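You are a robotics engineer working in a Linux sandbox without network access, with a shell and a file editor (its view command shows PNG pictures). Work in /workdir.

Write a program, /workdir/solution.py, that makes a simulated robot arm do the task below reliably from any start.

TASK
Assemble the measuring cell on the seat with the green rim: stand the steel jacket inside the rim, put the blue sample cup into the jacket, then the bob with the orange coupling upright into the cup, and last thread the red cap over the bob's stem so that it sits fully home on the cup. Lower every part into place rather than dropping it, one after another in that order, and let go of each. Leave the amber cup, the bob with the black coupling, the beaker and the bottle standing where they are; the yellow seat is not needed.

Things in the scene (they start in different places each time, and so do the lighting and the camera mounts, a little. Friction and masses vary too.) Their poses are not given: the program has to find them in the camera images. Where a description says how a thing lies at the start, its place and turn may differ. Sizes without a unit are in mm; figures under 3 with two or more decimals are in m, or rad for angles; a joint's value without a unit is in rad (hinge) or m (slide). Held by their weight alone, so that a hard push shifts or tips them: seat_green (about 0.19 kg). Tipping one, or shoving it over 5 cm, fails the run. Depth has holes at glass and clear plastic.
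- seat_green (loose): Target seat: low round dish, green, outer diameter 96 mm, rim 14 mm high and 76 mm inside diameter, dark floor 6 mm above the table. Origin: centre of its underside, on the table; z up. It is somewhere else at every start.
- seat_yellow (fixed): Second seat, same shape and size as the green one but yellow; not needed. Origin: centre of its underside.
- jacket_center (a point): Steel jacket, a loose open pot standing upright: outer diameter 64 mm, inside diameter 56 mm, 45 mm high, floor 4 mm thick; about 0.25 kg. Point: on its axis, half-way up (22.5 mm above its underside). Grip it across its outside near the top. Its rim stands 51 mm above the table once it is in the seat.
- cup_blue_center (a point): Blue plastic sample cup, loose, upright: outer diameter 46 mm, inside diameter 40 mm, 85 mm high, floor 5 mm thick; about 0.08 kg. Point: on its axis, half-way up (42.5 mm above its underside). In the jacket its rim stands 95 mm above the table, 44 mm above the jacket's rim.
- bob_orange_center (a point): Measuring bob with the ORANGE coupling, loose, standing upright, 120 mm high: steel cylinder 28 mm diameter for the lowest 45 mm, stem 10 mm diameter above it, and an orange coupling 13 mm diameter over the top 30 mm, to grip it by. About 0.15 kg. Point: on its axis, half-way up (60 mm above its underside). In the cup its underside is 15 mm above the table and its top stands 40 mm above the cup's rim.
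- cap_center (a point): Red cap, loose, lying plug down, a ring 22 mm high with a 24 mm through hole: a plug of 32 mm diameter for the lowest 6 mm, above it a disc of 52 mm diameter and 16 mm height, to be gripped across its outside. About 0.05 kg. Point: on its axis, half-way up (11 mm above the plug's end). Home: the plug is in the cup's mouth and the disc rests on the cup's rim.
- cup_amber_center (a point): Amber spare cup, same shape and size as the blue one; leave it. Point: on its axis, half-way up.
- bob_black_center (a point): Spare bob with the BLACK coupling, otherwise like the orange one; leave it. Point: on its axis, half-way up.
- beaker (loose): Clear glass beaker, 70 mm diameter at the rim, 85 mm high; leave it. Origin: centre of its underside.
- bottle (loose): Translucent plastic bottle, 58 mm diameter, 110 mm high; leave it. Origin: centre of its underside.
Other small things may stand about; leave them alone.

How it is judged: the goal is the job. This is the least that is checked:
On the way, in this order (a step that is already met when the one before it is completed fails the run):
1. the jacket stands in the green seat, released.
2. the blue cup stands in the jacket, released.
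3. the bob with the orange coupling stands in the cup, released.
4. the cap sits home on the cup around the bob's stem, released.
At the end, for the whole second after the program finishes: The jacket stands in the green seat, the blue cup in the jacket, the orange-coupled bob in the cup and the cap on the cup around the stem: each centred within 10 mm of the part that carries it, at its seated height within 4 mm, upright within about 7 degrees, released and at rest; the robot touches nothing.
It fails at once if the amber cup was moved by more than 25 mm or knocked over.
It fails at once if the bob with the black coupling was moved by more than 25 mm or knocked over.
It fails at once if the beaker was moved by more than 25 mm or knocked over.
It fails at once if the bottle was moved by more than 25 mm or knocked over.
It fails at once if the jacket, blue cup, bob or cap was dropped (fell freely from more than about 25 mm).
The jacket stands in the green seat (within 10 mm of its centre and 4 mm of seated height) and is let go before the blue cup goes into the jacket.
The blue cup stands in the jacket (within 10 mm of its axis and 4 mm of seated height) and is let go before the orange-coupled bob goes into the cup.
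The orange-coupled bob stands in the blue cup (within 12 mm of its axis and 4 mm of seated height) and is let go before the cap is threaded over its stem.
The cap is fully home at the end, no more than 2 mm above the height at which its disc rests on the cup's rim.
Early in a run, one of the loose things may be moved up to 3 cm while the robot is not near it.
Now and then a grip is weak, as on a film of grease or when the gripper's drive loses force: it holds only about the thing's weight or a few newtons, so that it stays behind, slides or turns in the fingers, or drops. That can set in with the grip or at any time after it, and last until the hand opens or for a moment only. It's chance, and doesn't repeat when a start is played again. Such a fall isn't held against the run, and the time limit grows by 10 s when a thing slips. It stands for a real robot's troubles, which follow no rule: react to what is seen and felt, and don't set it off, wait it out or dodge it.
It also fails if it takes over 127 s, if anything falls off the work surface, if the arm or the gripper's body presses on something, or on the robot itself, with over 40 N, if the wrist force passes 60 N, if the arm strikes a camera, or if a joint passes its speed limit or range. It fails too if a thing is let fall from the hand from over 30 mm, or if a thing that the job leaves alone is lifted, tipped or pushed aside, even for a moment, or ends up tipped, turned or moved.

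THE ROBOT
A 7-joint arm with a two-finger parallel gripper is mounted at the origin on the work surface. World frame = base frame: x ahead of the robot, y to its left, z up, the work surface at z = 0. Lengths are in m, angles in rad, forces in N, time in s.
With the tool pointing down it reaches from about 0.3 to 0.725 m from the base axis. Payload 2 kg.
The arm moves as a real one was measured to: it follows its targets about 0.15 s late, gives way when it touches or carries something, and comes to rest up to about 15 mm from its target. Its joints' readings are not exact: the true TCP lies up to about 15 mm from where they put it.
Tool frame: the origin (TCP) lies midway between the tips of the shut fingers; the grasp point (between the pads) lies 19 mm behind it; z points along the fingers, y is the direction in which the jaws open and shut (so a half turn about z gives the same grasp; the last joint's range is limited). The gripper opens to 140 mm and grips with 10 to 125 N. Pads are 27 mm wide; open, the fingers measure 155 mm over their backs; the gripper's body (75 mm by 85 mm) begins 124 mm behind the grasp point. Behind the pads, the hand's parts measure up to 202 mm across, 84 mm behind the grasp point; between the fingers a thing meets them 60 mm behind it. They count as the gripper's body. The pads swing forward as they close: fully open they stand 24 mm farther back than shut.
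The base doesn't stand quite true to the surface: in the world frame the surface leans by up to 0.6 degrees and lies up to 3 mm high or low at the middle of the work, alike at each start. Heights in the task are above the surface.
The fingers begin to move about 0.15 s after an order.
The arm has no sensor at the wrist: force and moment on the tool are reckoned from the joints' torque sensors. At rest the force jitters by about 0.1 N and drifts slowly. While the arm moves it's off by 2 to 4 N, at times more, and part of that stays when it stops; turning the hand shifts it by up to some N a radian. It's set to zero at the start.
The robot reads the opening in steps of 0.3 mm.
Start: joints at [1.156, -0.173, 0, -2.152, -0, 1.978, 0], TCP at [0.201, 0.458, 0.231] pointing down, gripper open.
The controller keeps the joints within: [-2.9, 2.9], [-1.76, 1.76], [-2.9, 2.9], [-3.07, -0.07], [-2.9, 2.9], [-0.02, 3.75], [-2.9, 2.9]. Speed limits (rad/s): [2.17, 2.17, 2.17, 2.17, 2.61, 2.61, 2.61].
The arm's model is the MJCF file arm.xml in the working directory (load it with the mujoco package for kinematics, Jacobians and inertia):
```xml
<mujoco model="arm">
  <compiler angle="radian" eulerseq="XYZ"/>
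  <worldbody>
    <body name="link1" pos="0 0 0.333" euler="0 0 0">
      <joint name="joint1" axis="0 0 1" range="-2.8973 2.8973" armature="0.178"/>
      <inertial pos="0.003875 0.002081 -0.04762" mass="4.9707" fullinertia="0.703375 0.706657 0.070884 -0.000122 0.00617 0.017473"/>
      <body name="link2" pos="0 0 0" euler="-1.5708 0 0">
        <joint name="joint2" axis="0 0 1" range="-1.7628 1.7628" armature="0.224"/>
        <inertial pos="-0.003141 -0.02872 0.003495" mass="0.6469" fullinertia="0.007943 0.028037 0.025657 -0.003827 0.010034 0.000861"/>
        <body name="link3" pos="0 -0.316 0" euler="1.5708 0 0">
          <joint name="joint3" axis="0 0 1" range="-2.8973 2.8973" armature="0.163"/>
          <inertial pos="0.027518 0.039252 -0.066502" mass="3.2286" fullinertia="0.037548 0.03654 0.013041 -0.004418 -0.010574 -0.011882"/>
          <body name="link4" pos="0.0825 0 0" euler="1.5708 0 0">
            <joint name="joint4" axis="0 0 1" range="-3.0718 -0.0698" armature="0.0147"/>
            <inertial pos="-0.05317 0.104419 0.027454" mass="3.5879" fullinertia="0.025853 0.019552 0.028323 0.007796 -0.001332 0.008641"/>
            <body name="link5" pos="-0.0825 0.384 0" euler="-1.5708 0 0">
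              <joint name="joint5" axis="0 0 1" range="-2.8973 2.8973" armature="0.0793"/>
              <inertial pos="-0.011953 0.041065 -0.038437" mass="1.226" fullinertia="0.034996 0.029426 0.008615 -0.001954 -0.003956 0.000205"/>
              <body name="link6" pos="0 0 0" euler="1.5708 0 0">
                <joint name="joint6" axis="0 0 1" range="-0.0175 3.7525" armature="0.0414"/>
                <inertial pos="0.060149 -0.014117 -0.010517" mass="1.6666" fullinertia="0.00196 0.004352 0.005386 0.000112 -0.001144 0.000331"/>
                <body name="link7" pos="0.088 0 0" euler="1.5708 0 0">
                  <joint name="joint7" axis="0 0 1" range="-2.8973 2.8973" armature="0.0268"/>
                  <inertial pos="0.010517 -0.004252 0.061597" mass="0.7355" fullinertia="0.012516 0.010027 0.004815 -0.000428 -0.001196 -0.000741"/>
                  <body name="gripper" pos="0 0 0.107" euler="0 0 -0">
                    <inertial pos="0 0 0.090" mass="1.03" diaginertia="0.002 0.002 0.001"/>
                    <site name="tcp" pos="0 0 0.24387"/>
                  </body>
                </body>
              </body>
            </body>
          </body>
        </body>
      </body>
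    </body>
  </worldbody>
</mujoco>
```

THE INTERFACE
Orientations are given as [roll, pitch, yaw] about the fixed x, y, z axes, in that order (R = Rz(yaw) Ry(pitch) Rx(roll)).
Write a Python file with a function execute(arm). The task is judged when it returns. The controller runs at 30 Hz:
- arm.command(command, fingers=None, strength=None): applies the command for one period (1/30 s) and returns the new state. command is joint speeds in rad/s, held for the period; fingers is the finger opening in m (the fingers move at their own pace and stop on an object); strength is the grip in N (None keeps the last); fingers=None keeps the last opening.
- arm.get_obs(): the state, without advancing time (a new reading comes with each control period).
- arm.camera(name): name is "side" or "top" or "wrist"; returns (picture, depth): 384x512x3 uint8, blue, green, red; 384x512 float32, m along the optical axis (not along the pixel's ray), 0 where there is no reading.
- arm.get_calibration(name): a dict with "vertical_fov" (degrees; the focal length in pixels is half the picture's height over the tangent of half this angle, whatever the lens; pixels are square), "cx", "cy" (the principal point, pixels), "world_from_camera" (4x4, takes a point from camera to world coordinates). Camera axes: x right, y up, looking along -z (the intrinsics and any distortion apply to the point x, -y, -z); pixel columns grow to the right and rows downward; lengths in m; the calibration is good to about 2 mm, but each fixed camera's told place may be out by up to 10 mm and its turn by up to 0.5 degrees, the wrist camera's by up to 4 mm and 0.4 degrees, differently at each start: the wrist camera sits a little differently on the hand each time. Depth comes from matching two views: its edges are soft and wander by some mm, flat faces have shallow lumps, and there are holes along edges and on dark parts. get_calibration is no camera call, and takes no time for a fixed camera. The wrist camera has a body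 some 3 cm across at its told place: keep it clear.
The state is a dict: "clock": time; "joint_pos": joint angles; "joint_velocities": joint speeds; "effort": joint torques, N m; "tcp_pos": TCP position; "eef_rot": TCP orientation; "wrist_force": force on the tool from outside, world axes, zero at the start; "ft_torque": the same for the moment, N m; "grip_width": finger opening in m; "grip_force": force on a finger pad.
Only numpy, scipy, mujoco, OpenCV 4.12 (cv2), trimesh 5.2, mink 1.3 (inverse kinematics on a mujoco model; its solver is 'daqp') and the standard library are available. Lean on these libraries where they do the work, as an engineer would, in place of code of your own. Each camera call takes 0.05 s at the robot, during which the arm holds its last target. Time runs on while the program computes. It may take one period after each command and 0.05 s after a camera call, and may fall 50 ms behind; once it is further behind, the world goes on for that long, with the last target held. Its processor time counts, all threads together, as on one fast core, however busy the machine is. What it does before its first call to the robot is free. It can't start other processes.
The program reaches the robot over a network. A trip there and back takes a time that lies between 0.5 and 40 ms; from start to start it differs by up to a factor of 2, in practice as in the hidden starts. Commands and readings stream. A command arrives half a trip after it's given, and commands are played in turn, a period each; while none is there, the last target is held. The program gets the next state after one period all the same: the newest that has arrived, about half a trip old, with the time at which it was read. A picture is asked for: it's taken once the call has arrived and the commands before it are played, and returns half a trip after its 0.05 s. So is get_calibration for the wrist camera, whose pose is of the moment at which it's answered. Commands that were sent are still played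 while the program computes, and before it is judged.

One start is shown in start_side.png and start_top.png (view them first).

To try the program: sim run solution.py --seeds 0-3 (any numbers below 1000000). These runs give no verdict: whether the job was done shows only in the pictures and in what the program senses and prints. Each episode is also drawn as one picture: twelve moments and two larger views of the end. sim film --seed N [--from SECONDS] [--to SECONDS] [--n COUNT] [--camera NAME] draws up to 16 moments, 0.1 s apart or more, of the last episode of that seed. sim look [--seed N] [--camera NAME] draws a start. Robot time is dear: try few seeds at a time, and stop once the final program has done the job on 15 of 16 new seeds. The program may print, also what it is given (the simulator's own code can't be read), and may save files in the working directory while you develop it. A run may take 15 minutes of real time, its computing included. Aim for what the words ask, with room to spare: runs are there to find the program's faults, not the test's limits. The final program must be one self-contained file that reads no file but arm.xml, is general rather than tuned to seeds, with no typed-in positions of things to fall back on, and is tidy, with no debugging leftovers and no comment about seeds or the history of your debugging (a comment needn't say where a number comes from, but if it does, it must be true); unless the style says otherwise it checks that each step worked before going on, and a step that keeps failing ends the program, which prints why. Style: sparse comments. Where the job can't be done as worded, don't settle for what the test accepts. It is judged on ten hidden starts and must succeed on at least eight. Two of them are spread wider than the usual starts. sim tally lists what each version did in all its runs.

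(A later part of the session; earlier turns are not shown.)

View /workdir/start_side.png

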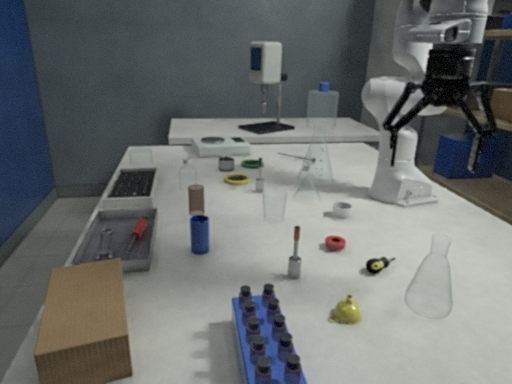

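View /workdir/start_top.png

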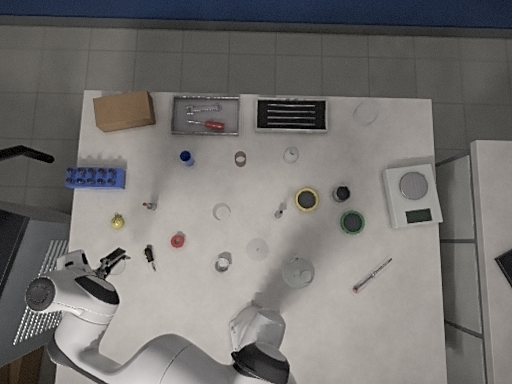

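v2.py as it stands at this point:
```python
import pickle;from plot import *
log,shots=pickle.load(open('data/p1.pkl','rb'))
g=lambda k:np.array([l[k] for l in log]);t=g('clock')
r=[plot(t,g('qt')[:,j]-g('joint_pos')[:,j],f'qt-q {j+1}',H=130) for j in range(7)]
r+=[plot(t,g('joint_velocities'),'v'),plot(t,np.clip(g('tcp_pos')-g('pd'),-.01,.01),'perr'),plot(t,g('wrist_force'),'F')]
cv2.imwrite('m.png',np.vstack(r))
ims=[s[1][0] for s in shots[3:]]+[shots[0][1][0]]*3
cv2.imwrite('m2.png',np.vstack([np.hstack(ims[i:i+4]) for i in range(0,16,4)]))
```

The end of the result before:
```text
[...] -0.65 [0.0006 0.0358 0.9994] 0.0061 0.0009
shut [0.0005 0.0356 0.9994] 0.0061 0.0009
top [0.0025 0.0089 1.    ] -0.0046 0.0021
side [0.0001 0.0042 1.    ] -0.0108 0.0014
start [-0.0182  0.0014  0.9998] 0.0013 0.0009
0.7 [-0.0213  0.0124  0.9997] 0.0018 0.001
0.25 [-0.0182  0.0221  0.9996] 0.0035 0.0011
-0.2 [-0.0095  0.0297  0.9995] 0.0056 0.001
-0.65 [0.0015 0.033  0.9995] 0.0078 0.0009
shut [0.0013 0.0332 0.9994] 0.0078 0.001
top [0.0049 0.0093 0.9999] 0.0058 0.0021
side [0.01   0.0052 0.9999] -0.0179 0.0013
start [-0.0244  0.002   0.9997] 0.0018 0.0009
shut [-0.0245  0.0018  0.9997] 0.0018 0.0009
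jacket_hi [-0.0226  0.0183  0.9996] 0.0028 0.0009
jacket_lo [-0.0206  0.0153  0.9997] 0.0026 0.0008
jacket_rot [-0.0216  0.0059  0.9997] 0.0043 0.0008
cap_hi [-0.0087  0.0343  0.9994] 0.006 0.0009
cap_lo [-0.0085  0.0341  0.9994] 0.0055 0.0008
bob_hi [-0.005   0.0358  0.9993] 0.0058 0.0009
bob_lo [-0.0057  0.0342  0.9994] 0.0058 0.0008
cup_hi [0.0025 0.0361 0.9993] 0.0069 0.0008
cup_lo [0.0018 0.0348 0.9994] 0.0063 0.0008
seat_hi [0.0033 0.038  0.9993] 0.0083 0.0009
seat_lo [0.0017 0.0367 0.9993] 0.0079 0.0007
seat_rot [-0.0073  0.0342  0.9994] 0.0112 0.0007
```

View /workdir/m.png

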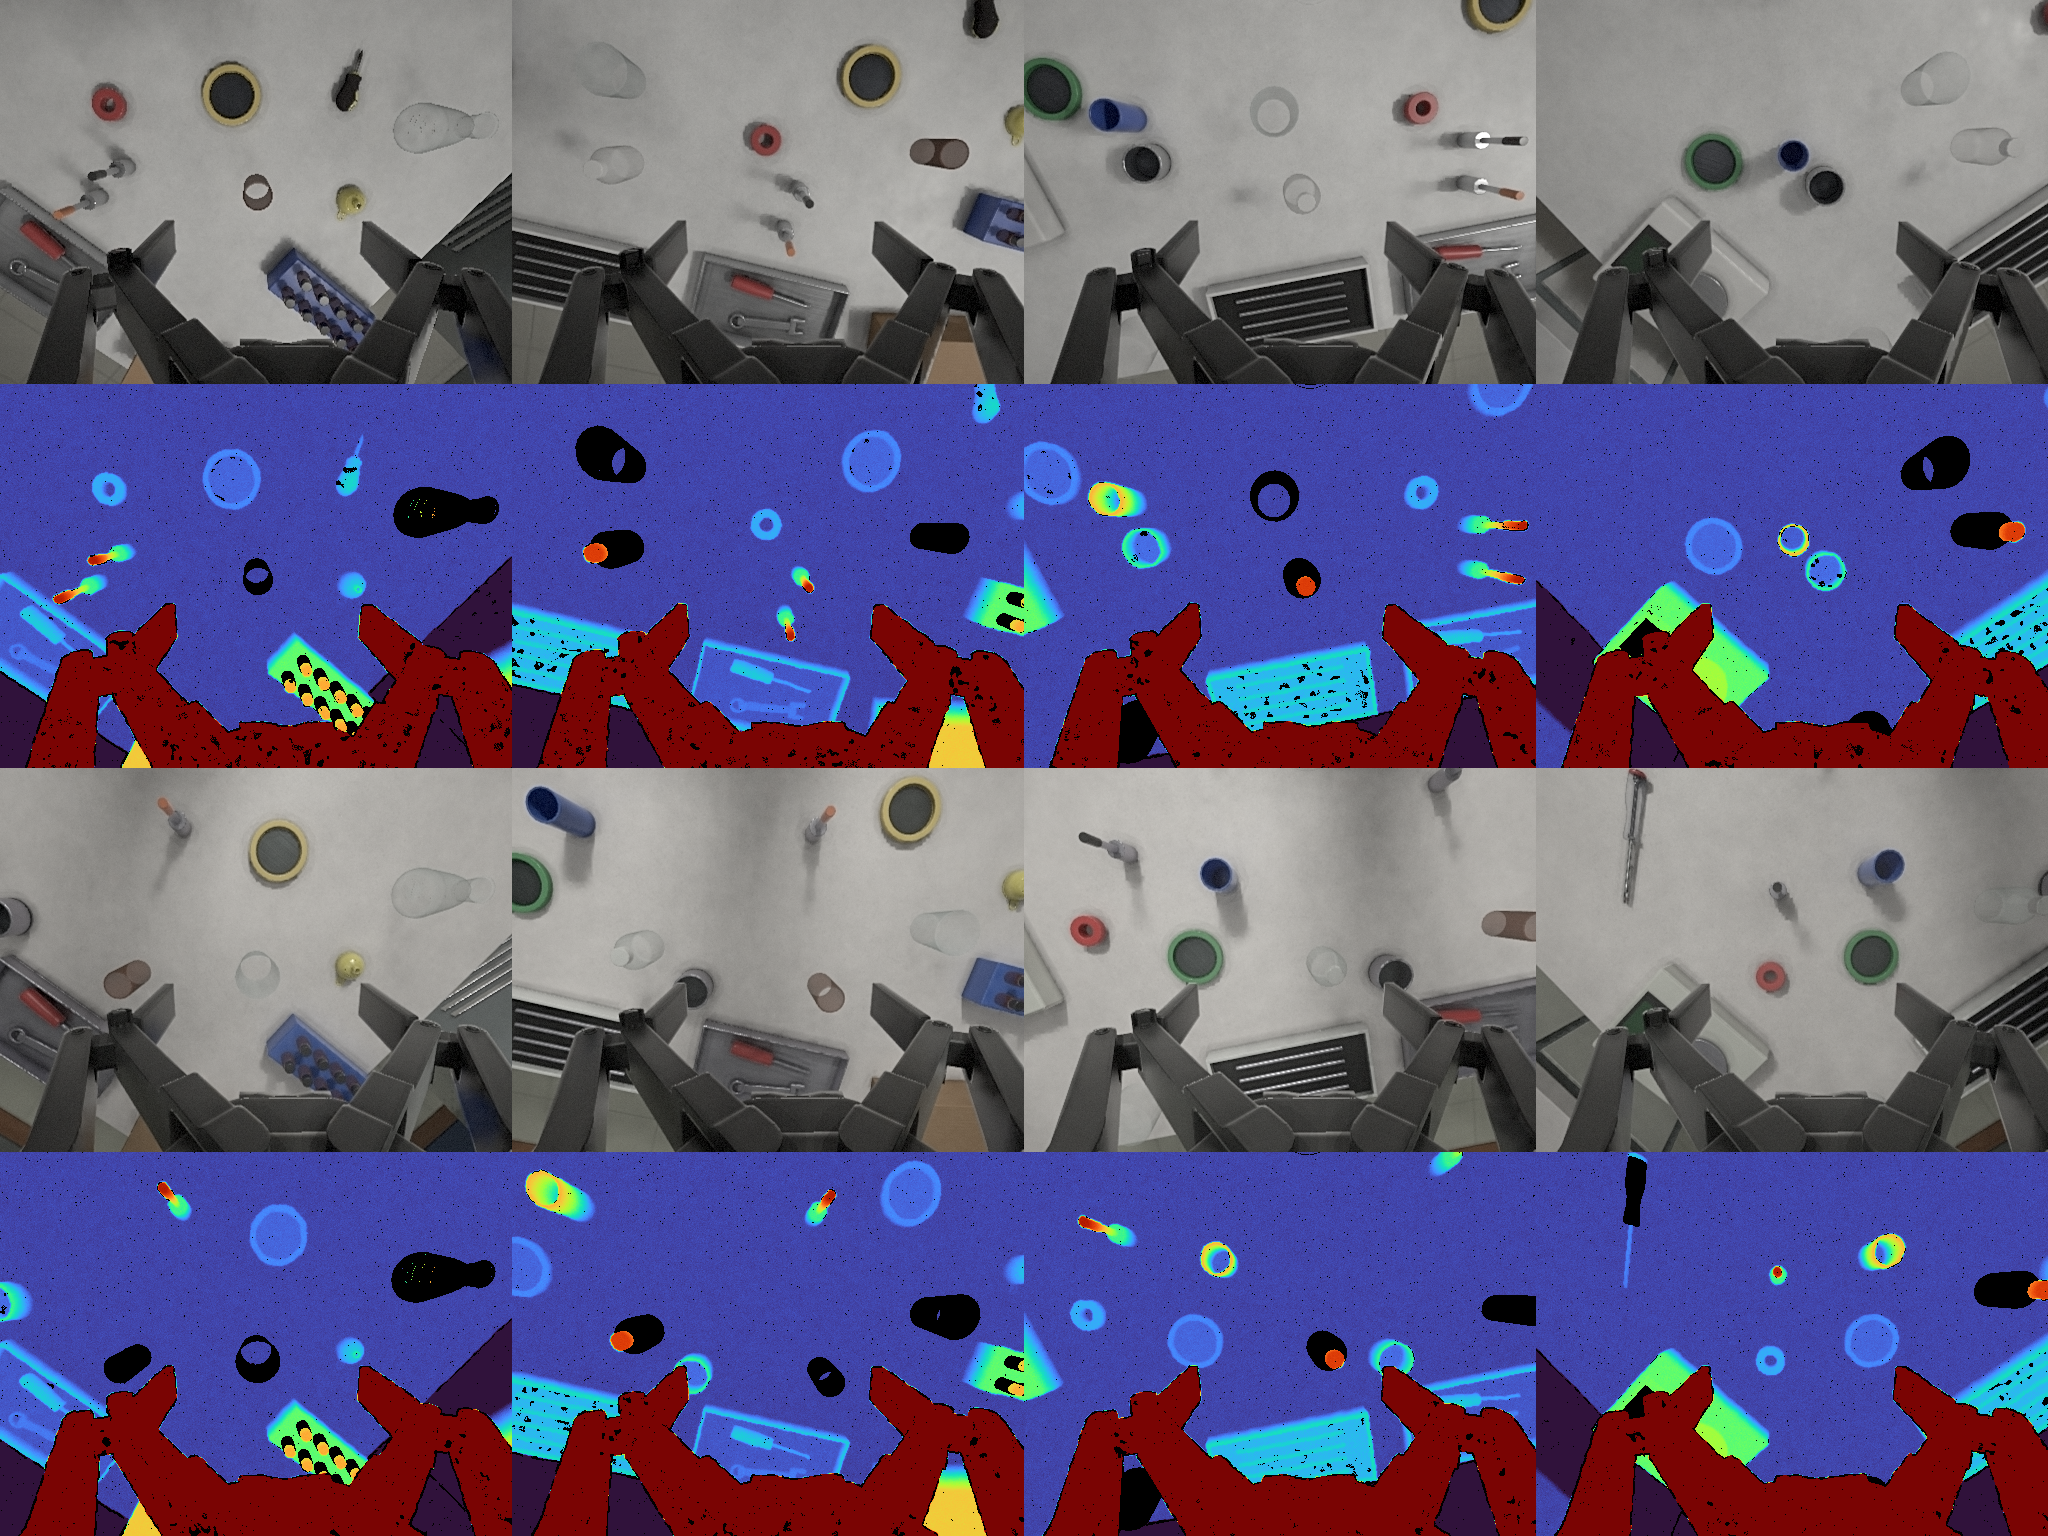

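```bash
cd /workdir; cat > src/c_parts.py <<'E'


@dataclass(eq=False)
class Part:
    name: str
    rings: np.ndarray       # rows of inner radius, outer radius, bottom, top
    hue: tuple | None       # OpenCV hue range; None for steel
    band: tuple             # heights by which the part is recognised
    seated: float = 0.0     # height of its underside in the finished cell
    grip_at: float = 0.0    # height of the fingertips above its underside when gripped
    mass: float = 0.0
    strength: float = 0.0

    def __post_init__(self):
        self.rings = np.array(self.rings) / 1000
        self.top = self.rings[:, 3].max()
        self.radius = self.rings[:, 1].max()
        self.bore, self.grip_radius = self.rings[-1, :2]

    def distance(self, rho, z):
        """Signed distance to the part, from radius and height in its own frame."""
        best = np.inf
        for inner, outer, bottom, top in self.rings:
            a = np.maximum(inner - rho, rho - outer) if inner else rho - outer
            b = np.maximum(bottom - z, z - top)
            best = np.minimum(best, np.hypot(np.maximum(a, 0), np.maximum(b, 0)) + np.minimum(np.maximum(a, b), 0))
        return best

    def outline(self, eye):
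        """Points and tangents of the edges that can be seen from eye, in the part's frame."""
        points, tangents = [], []
        circles = {(r, z) for inner, outer, bottom, top in self.rings
                   for r, z in ((outer, top), (outer, bottom), (inner, top)) if r}
        for r, z in sorted(circles):
            a = np.linspace(0, 2 * np.pi, max(24, int(r * 2500)), endpoint=False)
            points.append(np.c_[r * np.cos(a), r * np.sin(a), np.full(len(a), z)])
            tangents.append(np.c_[-np.sin(a), np.cos(a), np.zeros(len(a))])
        aside = np.hypot(*eye[:2])
        for _, r, bottom, top in self.rings:
            if aside > 1.3 * r:
                z = np.linspace(bottom, top, int((top - bottom) * aside / np.linalg.norm(eye) / 0.002) + 2)[1:-1]
                for a in bearing(eye) + np.array([-1, 1]) * np.arccos(r / aside):
                    points.append(np.c_[np.tile([r * np.cos(a), r * np.sin(a)], (len(z), 1)), z])
                    tangents.append(np.tile(UP, (len(z), 1)))
        points, tangents = np.vstack(points), np.vstack(tangents)
        rays = eye - points
        rays /= np.linalg.norm(rays, axis=1, keepdims=True)
        path = points[:, None] + rays[:, None] * np.r_[0.0015:0.012:0.0015, 0.013:self.top + 0.01:0.003][:, None]
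        seen = self.distance(np.hypot(path[..., 0], path[..., 1]), path[..., 2]).min(axis=1) > -1e-4
        return points[seen], tangents[seen]


SEAT = Part("green seat", [(0, 38, 0, 6), (38, 48, 0, 14)], (45, 90), (0.008, 0.022))
JACKET = Part("jacket", [(0, 28, 0, 4), (28, 32, 0, 45)], None, (0.022, 0.054), 0.006, 0.019, 0.25, 50)
CUP = Part("blue cup", [(0, 20, 0, 5), (20, 23, 0, 85)], (100, 128), (0.045, 0.095), 0.010, 0.056, 0.08, 35)
BOB = Part("bob", [(0, 14, 0, 45), (0, 5, 45, 90), (0, 6.5, 90, 120)], (5, 19), (0.085, 0.13), 0.015, 0.092, 0.15, 45)
CAP = Part("cap", [(12, 16, 0, 6), (12, 26, 6, 22)], (170, 5), (0.012, 0.03), 0.089, 0.008, 0.05, 35)
STACK = [SEAT, JACKET, CUP, BOB, CAP]


@dataclass
class Fit:
    base: np.ndarray
    axis: np.ndarray
    edges: float    # share of the expected edges that were found
    seen: float     # share of the edges that nothing hides
    surface: float  # share of the expected surface that depth confirms

    @property
    def good(self):
        return self.edges > 0.5 and self.seen > 0.2 and self.surface > 0.45


def colour_mask(view, part):
    hue, saturation, value = cv2.split(view.hsv)
    if part.hue is None:
        return (saturation < 70) | (value < 0.3 * view.brightness)
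    low, high = part.hue
    inside = (hue >= low) & (hue <= high) if low < high else (hue >= low) | (hue <= high)
    return inside & (saturation > 70) & (value > 20)


def sample(image, pixels, mode=cv2.INTER_LINEAR):
    pixels = pixels.astype(np.float32)
    out = cv2.remap(image, pixels if pixels.ndim == 3 else pixels[None], None, mode)
    return out if pixels.ndim == 3 else out[0]


def spot(view, part, lift=0.0, near=None, reach=0.06):
    """The best match for the upright part in one picture: (score, position of its underside)."""
    cell, size = 0.003, 161 if near is not None else 481
    corner = (view.to_table(near) if near is not None else np.r_[view.eye[:2], 0])[:2] - cell * (size // 2)
    low, high = part.band[0] + lift, part.band[1] + lift

    def raster(mask):
        cells = np.round((view.to_table(view.points[mask & view.valid])[:, :2] - corner) / cell).astype(int)
        grid = np.zeros((size, size), np.float32)
        grid[tuple(cells[((cells >= 0) & (cells < size)).all(axis=1)].T)] = 1
        return cv2.morphologyEx(grid, cv2.MORPH_CLOSE, np.ones((2, 2)), anchor=(0, 0)) if False else grid

    def share(grid, inner, outer):
        n = int(outer / cell) + 1
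        rho = np.hypot(*np.mgrid[-n:n + 1, -n:n + 1]) * cell
        kernel = ((rho >= inner) & (rho <= outer)).astype(np.float32)
        return cv2.filter2D(grid, -1, kernel / kernel.sum(), borderType=cv2.BORDER_CONSTANT)

    own = raster(colour_mask(view, part) & (view.height > low) & (view.height < high))
    score = share(own, part.bore - 0.0015, part.grip_radius + 0.001)
    score -= 2 * share(own, part.grip_radius + 0.006, part.grip_radius + 0.016)
    if part.bore:
        score -= share(own, 0, part.bore - 0.006)
    if part is JACKET:
        dark = raster((view.hsv[..., 2] < 0.6 * view.brightness) & (view.height < high))
        score *= np.clip(3 * share(dark, 0, part.bore), 0, 1)
    if near is not None:
        score[np.hypot(*np.indices(score.shape) - size // 2) * cell > reach] = 0
    best = np.unravel_index(score.argmax(), score.shape)
    return score[best], view.from_table(np.r_[corner + cell * np.array(best), lift])


def fit_part(view, part, base, axis, slack, hidden=None):
    """Fits the part to colour edges and depth.

    slack holds the expected error of the guess: sideways, along the axis, and in tilt.
    """
    guess, guess_axis, frame = base, axis, turn_between(UP, axis)
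    middle, distance = view.project(base + axis * part.top / 2)
    half = int((np.hypot(part.top / 2, part.radius) + 0.02) * view.focal / max(distance, 0.1))
    u, v = np.clip(middle.astype(int) - half, 0, None)
    box = np.s_[v:max(int(middle[1]) + half, 0), u:max(int(middle[0]) + half, 0)]
    if min(view.depth[box].shape) < 10:
        return Fit(base, axis, 0, 0, 0)
    colours = cv2.cvtColor(view.picture[box], cv2.COLOR_BGR2Lab).astype(np.float32)
    colours = cv2.GaussianBlur(colours * np.float32([1, 1.5, 1.5]), (0, 0), 0.6)
    depth = np.where(view.valid[box], view.depth[box], np.float32(9))
    if hidden is not None:
        depth[hidden[box]] = 0
    nearest = cv2.erode(depth, np.ones((5, 5)))
    cloud = view.points[box][(depth > 0) & (depth < 9)].astype(float)
    local = (cloud - base) @ frame
    cloud = cloud[(part.distance(np.hypot(*local[:, :2].T), local[:, 2]) < 0.01)
                  & (cloud @ view.normal - view.level > 0.003)]
    cloud = cloud[::len(cloud) // 700 + 1]
    stiffness = 1 / np.array(slack)[[0, 0, 1, 2, 2]] ** 2
    offsets = np.arange(-8, 8.1, 0.5)

    def motion(points):
        """How each point moves with the five pose parameters."""
        turns = [np.cross(frame[:, k], points - base) for k in (0, 1)]
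        return np.stack([np.broadcast_to(frame[:, k], points.shape) for k in range(3)] + turns, axis=-1)

    for stage, blur in enumerate((1.3, 1.0, 0.7, 0.7)):
        if stage < 2:
            model, tangents = part.outline((view.eye - base) @ frame)
        points = base + model @ frame.T
        pixels, ranges = view.project(points)
        along = view.project(points + 1e-4 * tangents @ frame.T)[0] - pixels
        across = along[:, ::-1] * [1, -1] / (np.linalg.norm(along, axis=1, keepdims=True) + 1e-9)
        clear = sample(nearest, pixels - [u, v], cv2.INTER_NEAREST) > ranges - 0.015
        if clear.sum() < 12:
            return Fit(base, axis, 0, 0, 0)
        points, pixels, across = points[clear], pixels[clear], across[clear]
        lines = sample(colours, (pixels - [u, v])[:, None] + across[:, None] * offsets[:, None])
        contrast = np.linalg.norm(np.gradient(lines, 0.5, axis=1), axis=2)
        strength = contrast ** 2 / (contrast ** 2 + 8.0 ** 2) * contrast / (contrast + 25)
        moves = motion(points)
        slope = np.stack([np.sum((view.project(points + 1e-4 * moves[..., k])[0] - pixels) * across, axis=1)
                          for k in range(5)], axis=1) / 1e-4
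        change = np.zeros(5)
        if stage == 0:
            span = np.linspace(-1, 1, 21) * min(2.5 * slack[0], 0.008)
            shifts = np.stack(np.meshgrid(span, span), axis=-1).reshape(-1, 2)
            index = np.clip(np.round((slope[:, :2] @ shifts.T + 8) * 2).astype(int), 0, len(offsets) - 1)
            change[:2] = shifts[np.take_along_axis(strength, index, axis=1).sum(axis=0).argmax()]

        local = (cloud - base) @ frame
        rho, z = np.hypot(*local[:, :2].T) + 1e-9, local[:, 2]
        gap = part.distance(rho, z)
        outward = np.c_[local[:, :2] / rho[:, None] * (part.distance(rho + 1e-5, z) - gap)[:, None],
                        part.distance(rho, z + 1e-5) - gap] @ frame.T / 1e-5
        push = np.einsum("ni,nik->nk", outward, motion(cloud))
        drift = np.r_[(base - guess) @ frame, np.cross(guess_axis, frame[:, 2]) @ frame[:, :2]]
        for _ in range(4):
            pull = strength ** 2 * np.exp(-0.5 * ((offsets - (slope @ change)[:, None]) / blur) ** 2)
            total = pull.sum(axis=1) + 1e-9
            edge_weight = total / (total + 0.1) * 0.5
            depth_weight = 60 / max(len(cloud), 200) / (0.0007 ** 2 + (gap - push @ change) ** 2)
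            change = np.linalg.solve(
                (slope.T * edge_weight) @ slope + (push.T * depth_weight) @ push + np.diag(stiffness),
                slope.T @ (edge_weight * (pull @ offsets) / total) + push.T @ (depth_weight * gap) - stiffness * drift)
        base = base + frame @ change[:3]
        frame = Rotation.from_rotvec(frame[:, :2] @ change[3:]).as_matrix() @ frame

    found = contrast[:, np.abs(offsets) <= 1].max(axis=1) > 5
    inner = (view.points[box][(depth > 0) & (depth < 9)] - base) @ frame
    probe = points + 0.25 * (base + frame[:, 2] * model[clear, 2:] - points) * 0.3
    pixels, ranges = view.project(probe)
    seen = sample(nearest, pixels - [u, v], cv2.INTER_NEAREST)
    return Fit(base, frame[:, 2], found.mean(), clear.mean(), np.mean(seen < ranges + 0.012))
E
cat >> dev.py <<'E'
def draw(v,part,F,im=None,S=4,half=60):
    fr=turn_between(UP,F.axis);m,_=part.outline((v.eye-F.base)@fr);px,_=v.project(F.base+m@fr.T)
    c=np.clip(v.project(F.base+F.axis*part.top/2)[0].astype(int),half,[512-half,384-half])-half
    im=cv2.resize(cv2.convertScaleAbs(v.picture[c[1]:c[1]+2*half,c[0]:c[0]+2*half],alpha=1.3),None,fx=S,fy=S,interpolation=cv2.INTER_CUBIC)
    for p in (px-c+.5)*S-.5:cv2.circle(im,tuple(np.round(p).astype(int)),1,(0,255,255),-1)
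    cv2.putText(im,f'e{F.edges:.2f} v{F.seen:.2f} s{F.surface:.2f}',(2,14),0,.5,(0,0,255));return im
E
cat > t1.py <<'E'
exec(open('dev.py').read())
V=load('data/p1.pkl');ims=[]
for part in STACK:
  for t,v in V[4:]:
    t0=time.time();s,p=spot(v,part);t1=time.time()
    if s>.2:
        F=fit_part(v,part,p,v.normal,(.004,.0005,.001));t2=time.time()
        G=fit_part(v,part,F.base,v.normal,(.002,.01,.1))
        print(part.name,t,round(s,2),v.to_table(F.base)*1e3,(F.base-p)*1e3,'free',((G.base-F.base)*1e3).round(1),(G.axis-F.axis).round(3),round(t1-t0,3),round(t2-t1,3))
        if t[:3] in part.name:ims.append(draw(v,part,F))
cv2.imwrite('m.png',grid(ims,4))
E
OMP_NUM_THREADS=1 python t1.py
```

View /workdir/m.png

```text
green seat cap_hi 0.82 [ 528.7753 -376.85      0.242 ] [0.5097 0.5783 0.2268] free [-0. -0.  0.] [-0.     0.003 -0.   ] 0.032 0.099
green seat cap_lo 0.85 [ 529.9981 -377.2078    0.2508] [-0.4481 -1.6854  0.3046] free [0.  0.1 0.1] [-0.002 -0.006  0.   ] 0.032 0.011
green seat bob_hi 0.29 [ 529.638  -377.7663   -0.0921] [ 1.2567 -0.9155 -0.053 ] free [-0.  -0.1 -0.1] [ 0.002  0.004 -0.   ] 0.031 0.007
green seat bob_lo 0.3 [ 530.2806 -377.8344    0.1245] [-0.4238 -2.2265  0.1984] free [-0.  0. -0.] [ 0.007 -0.006  0.   ] 0.032 0.008
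green seat cup_hi 0.7 [ 528.2804 -378.2101    0.2176] [-0.8525  0.6917  0.1949] free [-0.  0.  0.] [-0.001 -0.001  0.   ] 0.032 0.011
green seat cup_lo 0.28 [ 529.9129 -379.0289    0.1461] [-0.2063  0.6547  0.1237] free [ 0.3 -0.2  1.8] [-0.044  0.035 -0.003] 0.034 0.008
green seat seat_hi 0.69 [ 527.7618 -378.193     0.4107] [-1.4598 -0.1059  0.4198] free [ 0.  -0.   0.1] [-0.006  0.001 -0.   ] 0.034 0.012
green seat seat_lo 0.79 [ 528.4903 -379.4193    0.3576] [-0.9638 -0.1777  0.366 ] free [-0.  0.  0.] [ 0.004 -0.005  0.   ] 0.032 0.011
green seat seat_rot 0.7 [ 527.0699 -376.1779    0.3179] [-1.9448  2.0636  0.2332] free [-0.1  0.   0. ] [ 0.003  0.004 -0.   ] 0.032 0.011
jacket jacket_hi 0.93 [365.1279 231.0732   1.8346] [-0.3034 -0.4786  1.8373] free [0.2 0.3 2.1] [-0.014 -0.01  -0.   ] 0.043 0.009
jacket jacket_lo 0.96 [365.3453 231.3262   0.2705] [-0.1518 -2.009   0.2982] free [0.  0.2 1.7] [-0.009 -0.011 -0.   ] 0.046 0.01
jacket jacket_rot 0.91 [361.6157 231.7113   0.2794] [0.6825 0.942  0.2886] free [-0.1 -0.5  1.2] [0.006 0.009 0.   ] 0.046 0.011
jacket bob_hi 0.22 [364.9601 227.2936   0.346 ] [-1.4233  1.1585  0.2976] free [0.1 1.1 2.7] [-0.008 -0.048  0.   ] 0.048 0.009
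jacket cup_hi 0.24 [ 370.2949 -272.8615    1.0039] [-2.8361  1.0685  0.9731] free [0.6 1.4 0.3] [ 0.011  0.014 -0.001] 0.044 0.009
jacket seat_hi 0.25 [ 361.874  -259.2394    1.0404] [3.6541 4.8679 0.8441] free [ 0.1 -4.1  0.9] [-0.028 -0.011  0.   ] 0.054 0.01
blue cup cap_hi 0.74 [ 366.1126 -267.033    -0.0447] [-0.1507 -0.6139 -0.025 ] free [-0.1 -0.2  0.3] [ 0.002  0.004 -0.   ] 0.021 0.009
blue cup cap_lo 0.77 [ 366.8679 -267.9739   -0.1862] [ 1.4259  2.5314 -0.2604] free [-0.  -0.2 -0.1] [ 0.     0.002 -0.   ] 0.022 0.009
blue cup bob_hi 0.9 [ 366.1883 -267.4683    0.0707] [-0.1936  1.3867  0.0201] free [0.4 0.2 0.1] [-0.006 -0.004  0.   ] 0.021 0.009
blue cup bob_lo 0.83 [ 366.9748 -267.9404    0.0418] [ 1.271  -0.3363  0.0607] free [ 0.  -0.1  0.2] [-0.     0.001 -0.   ] 0.021 0.009
blue cup cup_hi 0.81 [ 365.4865 -268.778     0.0636] [ 1.3533 -0.8809  0.0921] free [-0.6 -0.1 -0.1] [ 0.009  0.    -0.   ] 0.023 0.008
blue cup cup_lo 0.88 [ 366.3198 -269.5386   -0.1257] [ 1.2002 -0.8635 -0.0979] free [0.2 0.1 0. ] [-0.003 -0.002  0.   ] 0.025 0.011
blue cup seat_hi 0.83 [ 365.0482 -268.1494    0.0902] [0.8254 1.9239 0.0144] free [ 0.2 -0.1 -0.1] [-0.003  0.003 -0.   ] 0.023 0.007
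blue cup seat_rot 0.39 [ 363.9548 -266.4443    0.0829] [-0.058   3.7883 -0.0472] free [-0.1  0.2  0.2] [ 0.002 -0.004  0.   ] 0.019 0.011
bob cap_hi 0.86 [ 469.2877 -166.8979    0.111 ] [1.0233 0.526  0.1019] free [0.4 0.1 0. ] [-0.007 -0.001 -0.   ] 0.011 0.011
bob cap_lo 1.0 [ 469.9123 -167.4736    0.1152] [-0.5323  1.0427  0.0752] free [ 0.2 -0.1  0. ] [-0.002  0.002 -0.   ] 0.011 0.012
bob bob_hi 1.0 [ 469.8385 -167.1521    0.0962] [ 1.4563 -0.295   0.1142] free [0.2 0.  0. ] [-0.004 -0.    -0.   ] 0.011 0.01
bob bob_lo 0.86 [ 470.1864 -167.6446   -0.1225] [ 2.4837  0.9533 -0.141 ] free [ 0.7 -0.2  0.1] [-0.011  0.002 -0.   ] 0.013 0.011
bob cup_hi 0.79 [ 468.9587 -168.0863    0.0165] [-0.1747  0.8081 -0.0122] free [ 0.2 -0.2  0. ] [-0.003  0.004 -0.   ] 0.01 0.01
bob cup_lo 0.88 [ 469.1898 -168.5962   -0.0399] [ 2.0703  1.0806 -0.0812] free [ 0.2  0.  -0. ] [-0.003  0.    -0.   ] 0.013 0.012
bob seat_hi 0.79 [ 468.2317 -167.6243    0.0232] [-0.9913  0.4477  0.0095] free [-0.1  0.1  0. ] [ 0.001 -0.001  0.   ] 0.011 0.01
cap cap_hi 0.95 [ 552.6213 -138.8413   -0.0773] [ 0.3587  1.5755 -0.1282] free [-0. -0. -0.] [ 0.002  0.002 -0.   ] 0.021 0.008
cap cap_lo 0.95 [ 553.2852 -139.249    -0.112 ] [-1.1578 -0.7396 -0.0967] free [-0.1 -0.1 -0. ] [ 0.005  0.003 -0.   ] 0.023 0.008
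cap bob_hi 0.98 [ 552.5985 -139.3108   -0.1094] [ 0.2173  0.5383 -0.1277] free [ 0.1  0.  -0. ] [-0.005 -0.002  0.   ] 0.021 0.007
cap bob_lo 0.92 [ 553.0944 -139.2829   -0.2084] [-1.6079 -0.6874 -0.1942] free [-0.1  0.  -0.1] [ 0.005 -0.004  0.   ] 0.021 0.007
cap cup_hi 0.87 [ 551.8802 -140.4144   -0.2044] [-1.2538  1.4716 -0.2545] free [-0.1 -0.1  0. ] [ 0.009  0.006 -0.   ] 0.021 0.007
cap cup_lo 0.43 [ 552.3869 -141.6413   -0.0462] [ 1.2673  1.0353 -0.0845] free [-0.1 -0.2  0.2] [ 0.01   0.014 -0.001] 0.021 0.007
cap seat_hi 0.96 [ 551.4523 -139.9949   -0.2504] [ 1.2285  1.0661 -0.2952] free [ 0.2 -0.1 -0. ] [-0.007  0.011 -0.001] 0.024 0.007
cap seat_lo 0.66 [ 551.4203 -141.0846   -0.1212] [ 0.9655 -1.8595 -0.0545] free [-0.  -0.2 -0.1] [ 0.001  0.011 -0.   ] 0.023 0.008
```

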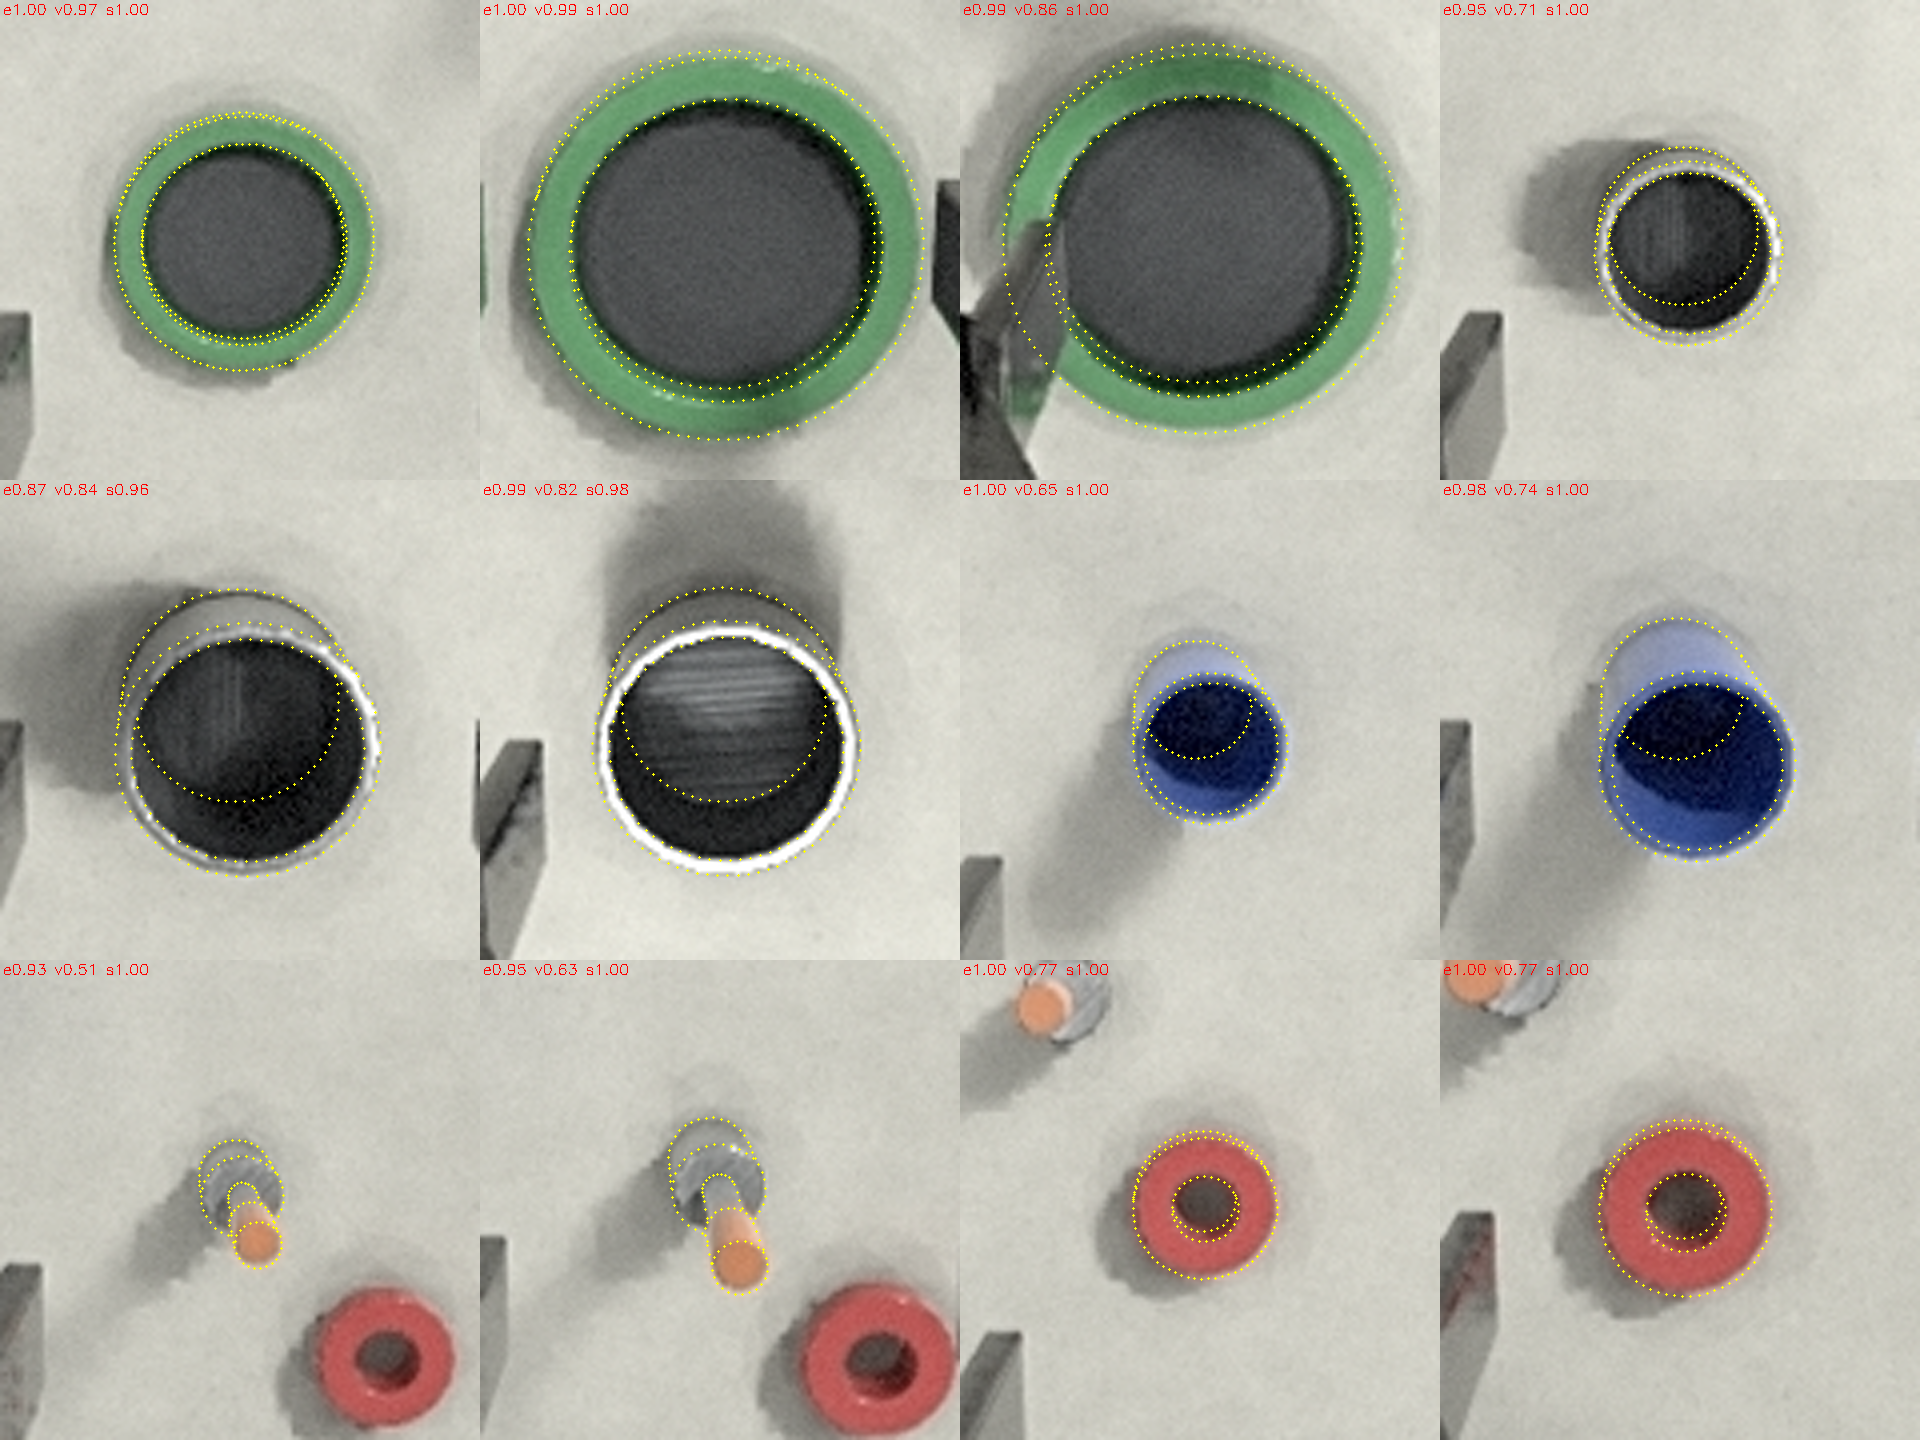

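```bash
cd /workdir; cat > t2.py <<'E'
exec(open('dev.py').read())
ims=[]
for f in SF+['data/p1.pkl']:
  V=load(f)
  for t,v in V[2:]:
    if t not in('start','shut',.25,'cap_hi','cup_lo'):continue
    p,R=v.tool;L=(v.points-p)@R;eye=(v.eye-p)@R
    m=cv2.erode((v.valid&(v.depth<.255)|~cv2.medianBlur(v.valid.astype(np.uint8),3).astype(bool)&False).astype(np.uint8),np.ones((3,3)))>0
    Q=L[m]; zt=np.percentile(Q[:,2],99.9)
    Q=Q[(Q[:,2]>zt-.04)]
    if t=='shut':print(t,eye*1e3,np.median(Q[:,0])*1e3,np.percentile(Q[:,1],[2,98]).mean()*1e3,zt*1e3)
    else:
      l,r=Q[Q[:,1]<0],Q[Q[:,1]>0];x0=np.percentile(Q[:,0],10)
      yl,yr=np.median(l[l[:,0]>x0+.005,1]),np.median(r[r[:,0]>x0+.005,1])
      print(t,eye*1e3,np.array([x0,yl,yr,(yl+yr)/2,yr-yl,zt])*1e3)
    if f==SF[0] or t=='cap_hi':
      im=np.full((900,500,3),255,np.uint8)
      for q in L[v.valid&(v.depth<.27)&(L[...,2]>-.08)]:
        cv2.circle(im,(int(250+q[1]*2500),int(100-q[2]*4000)),1,(0,0,0) if q[2]>zt-.04 else (0,0,255),-1)
        if q[2]>zt-.04:cv2.circle(im,(int(250+q[1]*2500),int(650+q[0]*4000)),1,(0,0,0),-1)
      cv2.line(im,(0,100),(500,100),(255,0,0));cv2.line(im,(0,650),(500,650),(255,0,0));ims.append(im)
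cv2.imwrite('m.png',grid(ims,4))
E
python t2.py
```

View /workdir/m.png

```text
start [ -73.9475   12.2645 -223.5273] [-10.9689 -65.6304  74.2667   4.3182 139.8971 -29.1804]
0.25 [ -73.9488   12.2686 -223.5159] [-10.9575 -65.6609  74.3073   4.3232 139.9682 -29.0071]
shut [ -73.9504   12.2698 -223.5249] -10.893738543086002 1.86366111536981 -13.124251305295463
start [ -73.9381   12.27   -223.536 ] [ -9.5748 -68.9549  71.0895   1.0673 140.0445 -27.6236]
0.25 [ -73.9397   12.2568 -223.5358] [ -9.6119 -68.9072  71.098    1.0954 140.0052 -27.3424]
shut [ -73.9383   12.2541 -223.5278] -9.622045875773013 -1.5279385981183335 -12.988325243942109
start [ -73.9475   12.2634 -223.5196] [-12.5674 -68.5411  71.7116   1.5853 140.2526 -29.8328]
0.25 [ -73.9446   12.2616 -223.5222] [-12.6526 -68.4283  71.5442   1.5579 139.9726 -29.5431]
shut [ -73.9452   12.2639 -223.5193] -12.393227943157653 -0.4415386526261953 -12.07591726687988
start [ -73.9519   12.2751 -223.5237] [-13.5875 -68.1596  71.4548   1.6476 139.6145 -26.0147]
0.25 [ -73.9547   12.2689 -223.5323] [-13.5723 -68.1728  71.5275   1.6773 139.7003 -26.2163]
shut [ -73.9502   12.2681 -223.5265] -13.60987373246681 -1.0462999917346758 -12.822596935547514
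start [ -73.9399   12.2518 -223.5254] [-15.5015 -69.0744  70.4643   0.6949 139.5387 -26.6778]
0.25 [ -73.939    12.26   -223.5368] [-15.4827 -69.0757  70.4177   0.671  139.4934 -27.5299]
shut [ -73.9416   12.2696 -223.5329] -15.590758746791808 -1.3094644895038006 -11.847372086284073
start [ -73.9445   12.2676 -223.5175] [-10.1959 -69.5898  70.5001   0.4551 140.0899 -28.5772]
shut [ -73.9525   12.2642 -223.5191] -10.199316751114274 -1.6381439776847135 -10.592460908383785
cap_hi [ -73.9458   12.2614 -223.5165] [-10.2482 -44.5021  45.5198   0.5089  90.0219 -15.0633]
cup_lo [ -73.9453   12.2595 -223.5212] [ -10.2654 -138.5969   45.7462  -46.4254  184.3431    8.8987]
```

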